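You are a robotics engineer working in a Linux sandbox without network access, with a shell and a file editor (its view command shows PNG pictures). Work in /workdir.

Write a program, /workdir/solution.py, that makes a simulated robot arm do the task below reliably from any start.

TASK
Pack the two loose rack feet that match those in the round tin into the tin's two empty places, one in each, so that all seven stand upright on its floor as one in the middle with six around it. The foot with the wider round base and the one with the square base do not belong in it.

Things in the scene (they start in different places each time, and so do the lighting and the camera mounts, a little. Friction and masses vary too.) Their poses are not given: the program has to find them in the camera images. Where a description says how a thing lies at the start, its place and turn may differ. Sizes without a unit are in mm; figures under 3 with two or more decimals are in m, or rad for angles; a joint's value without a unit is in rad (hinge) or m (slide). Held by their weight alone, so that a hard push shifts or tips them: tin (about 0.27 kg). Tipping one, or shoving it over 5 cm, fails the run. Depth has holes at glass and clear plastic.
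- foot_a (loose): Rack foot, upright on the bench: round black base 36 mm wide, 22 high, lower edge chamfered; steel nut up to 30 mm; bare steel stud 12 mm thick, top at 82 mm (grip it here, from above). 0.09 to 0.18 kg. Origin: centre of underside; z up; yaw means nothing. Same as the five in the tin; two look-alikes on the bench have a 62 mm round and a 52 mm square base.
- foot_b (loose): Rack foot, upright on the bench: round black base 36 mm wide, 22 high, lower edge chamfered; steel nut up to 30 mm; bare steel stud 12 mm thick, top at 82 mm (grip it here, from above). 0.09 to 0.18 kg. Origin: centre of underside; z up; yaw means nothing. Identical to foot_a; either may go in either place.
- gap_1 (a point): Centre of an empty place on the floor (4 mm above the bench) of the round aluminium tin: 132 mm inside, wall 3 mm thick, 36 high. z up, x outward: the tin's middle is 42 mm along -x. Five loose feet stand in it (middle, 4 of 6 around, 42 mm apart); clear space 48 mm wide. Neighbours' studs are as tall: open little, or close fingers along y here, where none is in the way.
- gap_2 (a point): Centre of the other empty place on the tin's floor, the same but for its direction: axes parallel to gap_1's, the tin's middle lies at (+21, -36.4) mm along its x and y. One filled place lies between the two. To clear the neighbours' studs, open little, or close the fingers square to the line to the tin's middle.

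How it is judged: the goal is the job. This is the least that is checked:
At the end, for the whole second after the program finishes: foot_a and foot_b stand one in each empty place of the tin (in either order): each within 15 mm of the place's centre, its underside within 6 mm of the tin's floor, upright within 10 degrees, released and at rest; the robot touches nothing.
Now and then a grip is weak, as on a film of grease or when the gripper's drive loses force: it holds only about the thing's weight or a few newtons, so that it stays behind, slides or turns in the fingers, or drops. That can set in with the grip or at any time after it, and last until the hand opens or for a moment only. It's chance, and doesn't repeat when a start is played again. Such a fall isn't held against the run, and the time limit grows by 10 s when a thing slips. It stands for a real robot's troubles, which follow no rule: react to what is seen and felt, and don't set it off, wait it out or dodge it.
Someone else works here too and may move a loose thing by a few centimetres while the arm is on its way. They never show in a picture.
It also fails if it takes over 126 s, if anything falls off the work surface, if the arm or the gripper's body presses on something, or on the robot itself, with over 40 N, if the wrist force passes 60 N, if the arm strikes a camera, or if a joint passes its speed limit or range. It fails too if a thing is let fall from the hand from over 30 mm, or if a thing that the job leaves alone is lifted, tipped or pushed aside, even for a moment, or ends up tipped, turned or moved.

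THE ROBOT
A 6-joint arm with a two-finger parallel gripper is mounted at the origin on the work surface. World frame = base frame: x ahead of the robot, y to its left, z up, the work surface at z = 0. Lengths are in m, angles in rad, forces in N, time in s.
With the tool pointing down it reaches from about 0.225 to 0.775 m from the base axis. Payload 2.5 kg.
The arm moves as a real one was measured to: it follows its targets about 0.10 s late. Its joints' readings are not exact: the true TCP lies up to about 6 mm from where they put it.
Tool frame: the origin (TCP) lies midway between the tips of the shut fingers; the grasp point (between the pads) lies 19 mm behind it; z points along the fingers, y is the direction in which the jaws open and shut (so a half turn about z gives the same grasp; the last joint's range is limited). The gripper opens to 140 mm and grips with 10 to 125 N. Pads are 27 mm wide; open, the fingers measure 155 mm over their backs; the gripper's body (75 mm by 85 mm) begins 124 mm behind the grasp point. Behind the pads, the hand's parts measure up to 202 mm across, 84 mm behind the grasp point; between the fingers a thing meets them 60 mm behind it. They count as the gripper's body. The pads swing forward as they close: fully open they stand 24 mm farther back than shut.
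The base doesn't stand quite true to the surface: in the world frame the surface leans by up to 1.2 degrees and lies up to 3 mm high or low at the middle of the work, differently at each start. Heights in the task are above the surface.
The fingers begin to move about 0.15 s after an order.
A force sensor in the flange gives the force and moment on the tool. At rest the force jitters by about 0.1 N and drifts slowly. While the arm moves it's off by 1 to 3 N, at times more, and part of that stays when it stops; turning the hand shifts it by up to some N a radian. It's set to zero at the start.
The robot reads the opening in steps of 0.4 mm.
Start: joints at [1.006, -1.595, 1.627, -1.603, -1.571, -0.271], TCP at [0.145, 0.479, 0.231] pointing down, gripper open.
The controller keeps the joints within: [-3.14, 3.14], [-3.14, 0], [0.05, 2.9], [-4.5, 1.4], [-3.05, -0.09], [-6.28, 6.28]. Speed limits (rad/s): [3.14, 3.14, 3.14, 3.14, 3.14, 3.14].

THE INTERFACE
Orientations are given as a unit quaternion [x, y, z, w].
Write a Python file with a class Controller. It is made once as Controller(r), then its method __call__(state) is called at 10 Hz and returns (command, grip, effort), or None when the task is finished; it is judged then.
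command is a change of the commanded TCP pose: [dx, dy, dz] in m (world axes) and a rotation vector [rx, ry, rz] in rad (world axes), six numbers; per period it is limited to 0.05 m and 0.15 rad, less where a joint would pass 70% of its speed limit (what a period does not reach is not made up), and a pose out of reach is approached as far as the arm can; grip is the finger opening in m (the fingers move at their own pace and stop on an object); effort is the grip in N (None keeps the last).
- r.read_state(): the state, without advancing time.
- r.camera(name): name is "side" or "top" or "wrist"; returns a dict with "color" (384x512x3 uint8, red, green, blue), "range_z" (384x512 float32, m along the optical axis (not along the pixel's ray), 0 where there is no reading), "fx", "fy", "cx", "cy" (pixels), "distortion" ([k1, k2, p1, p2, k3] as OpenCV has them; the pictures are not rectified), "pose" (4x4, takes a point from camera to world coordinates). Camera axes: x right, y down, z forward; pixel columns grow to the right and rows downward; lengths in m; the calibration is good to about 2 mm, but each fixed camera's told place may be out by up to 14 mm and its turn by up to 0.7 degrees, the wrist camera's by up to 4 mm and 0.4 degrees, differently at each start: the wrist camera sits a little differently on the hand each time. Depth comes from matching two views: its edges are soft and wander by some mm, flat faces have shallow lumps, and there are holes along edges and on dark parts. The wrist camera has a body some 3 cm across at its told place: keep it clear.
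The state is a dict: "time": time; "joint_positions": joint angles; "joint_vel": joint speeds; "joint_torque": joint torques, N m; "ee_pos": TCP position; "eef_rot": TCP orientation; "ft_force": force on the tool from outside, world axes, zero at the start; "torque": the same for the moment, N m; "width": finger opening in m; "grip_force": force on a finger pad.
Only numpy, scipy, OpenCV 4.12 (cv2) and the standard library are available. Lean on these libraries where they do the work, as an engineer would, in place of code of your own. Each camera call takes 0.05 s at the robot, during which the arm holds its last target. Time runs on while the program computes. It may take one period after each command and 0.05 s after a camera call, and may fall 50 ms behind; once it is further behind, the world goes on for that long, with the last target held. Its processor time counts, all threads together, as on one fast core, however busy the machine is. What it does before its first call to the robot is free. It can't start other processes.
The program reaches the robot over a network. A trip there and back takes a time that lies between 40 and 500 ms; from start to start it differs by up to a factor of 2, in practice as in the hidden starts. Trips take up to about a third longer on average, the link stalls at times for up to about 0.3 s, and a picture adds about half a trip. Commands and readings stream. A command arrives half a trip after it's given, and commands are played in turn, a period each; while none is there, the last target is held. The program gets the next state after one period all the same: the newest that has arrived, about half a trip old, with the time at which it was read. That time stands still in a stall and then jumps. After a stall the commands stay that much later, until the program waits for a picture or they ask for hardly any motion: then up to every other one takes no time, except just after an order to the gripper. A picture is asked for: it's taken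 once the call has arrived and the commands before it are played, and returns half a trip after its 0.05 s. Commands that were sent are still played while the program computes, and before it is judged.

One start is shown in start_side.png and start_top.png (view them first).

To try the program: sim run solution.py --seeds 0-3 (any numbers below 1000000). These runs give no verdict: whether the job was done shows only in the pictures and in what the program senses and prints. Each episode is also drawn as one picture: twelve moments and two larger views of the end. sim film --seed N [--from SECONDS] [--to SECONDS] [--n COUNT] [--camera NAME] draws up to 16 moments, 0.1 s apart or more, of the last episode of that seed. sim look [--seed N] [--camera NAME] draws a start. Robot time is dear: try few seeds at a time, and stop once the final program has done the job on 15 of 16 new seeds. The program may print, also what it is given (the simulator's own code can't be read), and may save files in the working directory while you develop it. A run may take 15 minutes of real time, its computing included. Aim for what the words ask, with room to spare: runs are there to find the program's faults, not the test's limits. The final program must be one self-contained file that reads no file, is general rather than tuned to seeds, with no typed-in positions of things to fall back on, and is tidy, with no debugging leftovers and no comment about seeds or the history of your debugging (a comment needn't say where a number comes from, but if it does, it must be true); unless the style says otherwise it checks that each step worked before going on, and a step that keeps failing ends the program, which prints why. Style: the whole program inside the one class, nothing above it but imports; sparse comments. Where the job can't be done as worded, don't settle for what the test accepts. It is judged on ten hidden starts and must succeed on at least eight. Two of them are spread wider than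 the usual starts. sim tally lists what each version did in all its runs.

View /workdir/start_side.png

View /workdir/start_top.png

```bash
cd /workdir; ls -la; sim --help; sim run --help; sim film --help; sim look --help; python3 -V; nproc
```

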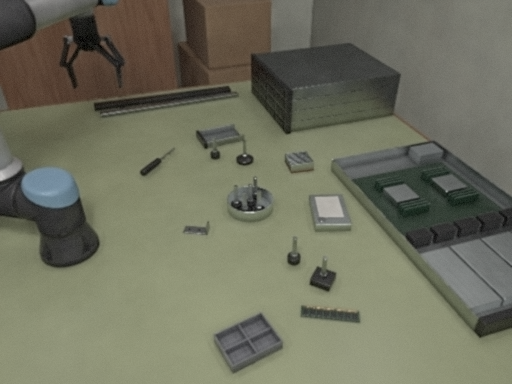

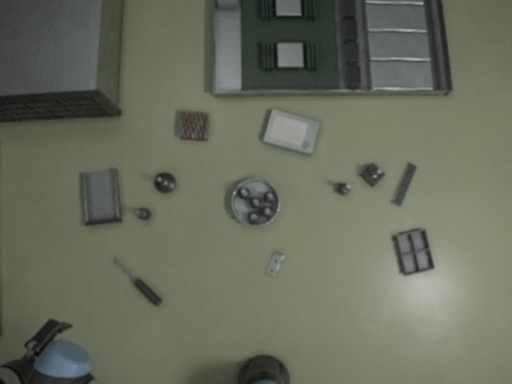

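```text
total 484
drwxr-xr-x  3 agent agent   4096 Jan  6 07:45 .
drwxr-xr-x 23 root  root    4096 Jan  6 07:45 ..
drwxr-xr-x  2 agent agent   4096 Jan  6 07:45 pics
-rw-r--r--  1 agent agent 254663 Jan  1  1970 start_side.png
-rw-r--r--  1 agent agent 225218 Jan  1  1970 start_top.png
usage: sim [-h] {run,look,film,tally} ...

positional arguments:
  {run,look,film,tally}

options:
  -h, --help            show this help message and exit
usage: sim run [-h] [--seeds SEEDS] [--film] program

positional arguments:
  program

options:
  -h, --help     show this help message and exit
  --seeds SEEDS
  --film
usage: sim film [-h] [--seed SEED] [--from START] [--to STOP] [--n N]
                [--camera CAMERA]

options:
  -h, --help       show this help message and exit
  --seed SEED
  --from START
  --to STOP
  --n N
  --camera CAMERA
usage: sim look [-h] [--seed SEED] [--camera CAMERA]

options:
  -h, --help       show this help message and exit
  --seed SEED
  --camera CAMERA
Python 3.13.15
4
```

```bash
cd /workdir; for s in 0 1 2 3 4 5; do sim look --seed $s --camera top; done; sim look --seed 0 --camera wrist; ls pics; sim tally
```

```text
picture: /workdir/pics/look_1.png
picture: /workdir/pics/look_2.png
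picture: /workdir/pics/look_3.png
picture: /workdir/pics/look_4.png
picture: /workdir/pics/look_5.png
picture: /workdir/pics/look_6.png
picture: /workdir/pics/look_7.png
look_1.png
look_2.png
look_3.png
look_4.png
look_5.png
look_6.png
look_7.png
no runs yet
```

```bash
cd /workdir; python3 -c "
import cv2,numpy as np
I=[cv2.imread(f'pics/look_{i}.png') for i in range(1,8)]
print([i.shape for i in I])
cv2.imwrite('m.png',np.vstack([np.hstack(I[:3]),np.hstack(I[3:6])]))
"
```

View /workdir/m.png

View /workdir/pics/look_7.png

```text
[(384, 512, 3), (384, 512, 3), (384, 512, 3), (384, 512, 3), (384, 512, 3), (384, 512, 3), (384, 512, 3)]
```

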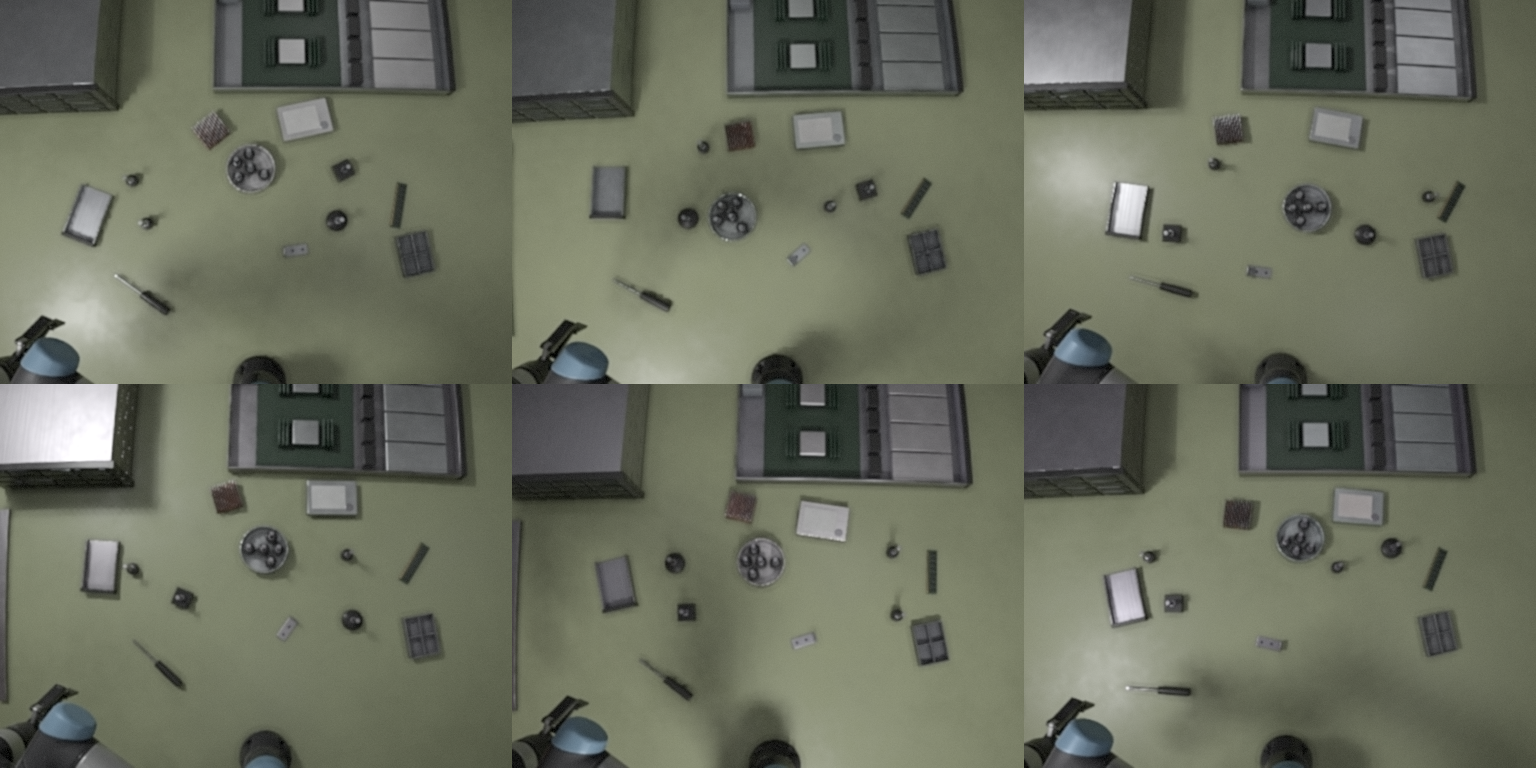

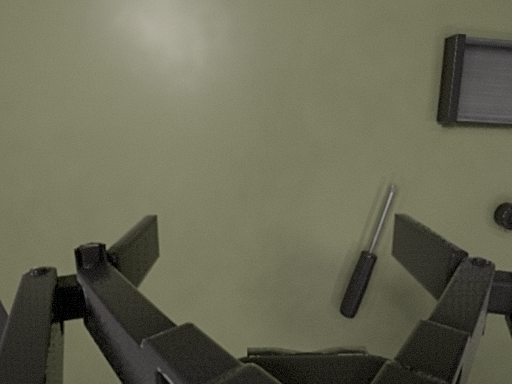

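```bash
cd /workdir; mkdir -p d; cat > p0.py <<'E'
import numpy as np, pickle, time
class Controller:
    def __init__(s,r):
        s.r=r
    def __call__(s,st):
        o={'st':st}
        for n in ['top','side','wrist']:
            o[n]=s.r.camera(n); print(n,s.r.read_state()['time'],{k:v for k,v in o[n].items() if k not in('color','range_z')})
        print(st)
        pickle.dump(o,open('/workdir/d/p0_%d.pkl'%(time.time()*1000),'wb'))
        return None
E
sim run p0.py --seeds 0-1; ls d
```

```text
seed 0: ran (3.88 s)
  peaks (forces smoothed over 0.04 s; joint_speed as a share of its limit): {'wrist_N': 0.03, 'joint_speed': 0.0}
  printed:
    top 0.575 {'fx': 407.35345241798035, 'fy': 407.35345241798035, 'cx': 259.33423471819094, 'cy': 199.05182939292112, 'distortion': array([-0.12608857,  0.        ,  0.        ,  0.        ,  0.        ]), 'pose': array([[-0.01303678, -0.99609658,  0.08730206,  0.42620245],
           [-0.99986859,  0.01382778,  0.00846181, -0.01139593],
           [-0.00963597, -0.08718027, -0.99614595,  1.1795425 ],
           [ 0.        ,  0.        ,  0.        ,  1.        ]])}
    side 1.45 {'fx': 456.814787644435, 'fy': 456.814787644435, 'cx': 255.41053374167453, 'cy': 194.4973536806122, 'distortion': array([0.04129812, 0.        , 0.        , 0.        , 0.        ]), 'pose': array([[ 0.95803222, -0.1635248 ,  0.23544408,  0.20158971],
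           [-0.28664601, -0.53820496,  0.79257144, -1.06851019],
           [-0.00288791, -0.82679808, -0.56249142,  0.79554679],
           [ 0.        ,  0.        ,  0.        ,  1.        ]])}
    wrist 2.325 {'fx': 350.64845724532864, 'fy': 350.64845724532864, 'cx': 254.3618669407723, 'cy': 189.20599171715017, 'distortion': array([-0.07367682,  0.        ,  0.        ,  0.        ,  0.        ]), 'pose': array([[ 9.57028942e-01, -2.84341675e-01, -5.69685602e-02,
             1.53976860e-01],
           [-2.89992374e-01, -9.38266646e-01, -1.88573920e-01,
             5.44496773e-01],
           [ 1.67724431e-04,  1.96991147e-01, -9.80405253e-01,
             4.54136259e-01],
           [ 0.00000000e+00,  0.00000000e+00,  0.00000000e+00,
             1.00000000e+00]])}
    {'time': 0.0, 'joint_positions': array([ 1.005696, -1.5945  ,  1.627212, -1.6035  , -1.5708  , -0.27132 ]), 'joint_vel': array([ 0.00152316, -0.00082858, -0.00304629, -0.00097976, -0.00260405,
            0.00026878]), 'joint_torque': array([ 2.48148934e-02, -2.28294457e+01, -2.37024588e+01, -2.67208127e+00,
           -2.62630075e-02,  1.29661620e-02]), 'ee_pos': array([0.14479167, 0.47858093, 0.23119296]), 'eef_rot': array([ 8.02985880e-01,  5.95998050e-01, -3.22654137e-06,  3.20880321e-06]), 'ft_force': array([0., 0., 0.]), 'torque': array([-6.57360591e-05, -9.24927352e-04,  5.59498174e-04]), 'grip_force': 0.0, 'width': 0.13986}
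seed 1: ran (2.83 s)
  peaks (forces smoothed over 0.04 s; joint_speed as a share of its limit): {'wrist_N': 0.02, 'joint_speed': 0.0}
  printed:
    top 0.3417 {'fx': 407.35345241798035, 'fy': 407.35345241798035, 'cx': 259.33423471819094, 'cy': 199.05182939292112, 'distortion': array([-0.12608857,  0.        ,  0.        ,  0.        ,  0.        ]), 'pose': array([[-0.02026776, -0.99655058,  0.0804746 ,  0.41727221],
           [-0.9997804 ,  0.02063052,  0.0036788 ,  0.01631729],
           [-0.00532634, -0.08038237, -0.99674987,  1.19400207],
           [ 0.        ,  0.        ,  0.        ,  1.        ]])}
    side 0.8833 {'fx': 456.814787644435, 'fy': 456.814787644435, 'cx': 255.41053374167453, 'cy': 194.4973536806122, 'distortion': array([0.04129812, 0.        , 0.        , 0.        , 0.        ]), 'pose': array([[ 0.95011845, -0.21333203,  0.22751786,  0.21440236],
           [-0.30925977, -0.54987531,  0.77588371, -1.0448487 ],
           [-0.0404144 , -0.80754355, -0.5884217 ,  0.82727608],
           [ 0.        ,  0.        ,  0.        ,  1.        ]])}
    wrist 1.3917 {'fx': 350.64845724532864, 'fy': 350.64845724532864, 'cx': 254.3618669407723, 'cy': 189.20599171715017, 'distortion': array([-0.07367682,  0.        ,  0.        ,  0.        ,  0.        ]), 'pose': array([[ 9.57028999e-01, -2.84341494e-01, -5.69685081e-02,
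             1.53973352e-01],
           [-2.89992186e-01, -9.38266657e-01, -1.88574157e-01,
             5.44498501e-01],
           [ 1.67805900e-04,  1.96991359e-01, -9.80405210e-01,
             4.54130653e-01],
           [ 0.00000000e+00,  0.00000000e+00,  0.00000000e+00,
             1.00000000e+00]])}
    {'time': 0.0, 'joint_positions': array([ 1.005708, -1.5945  ,  1.6272  , -1.603512, -1.5708  , -0.271296]), 'joint_vel': array([-0.00072073,  0.00049931, -0.00279667,  0.00021058,  0.00294276,
            0.00225943]), 'joint_torque': array([-4.41025589e-01, -2.20486918e+01, -2.37293725e+01, -2.70287743e+00,
           -4.13775511e-03,  3.01523075e-02]), 'ee_pos': array([0.14479042, 0.47858977, 0.23120006]), 'eef_rot': array([ 8.02989456e-01,  5.95993232e-01,  7.97352510e-06, -1.09924793e-06]), 'ft_force': array([0., 0., 0.]), 'torque': array([0.01072043, 0.00714654, 0.00403958]), 'grip_force': 0.0, 'width': 0.13986}
2 run
p0_1799221642545.pkl
p0_1799221643193.pkl
```

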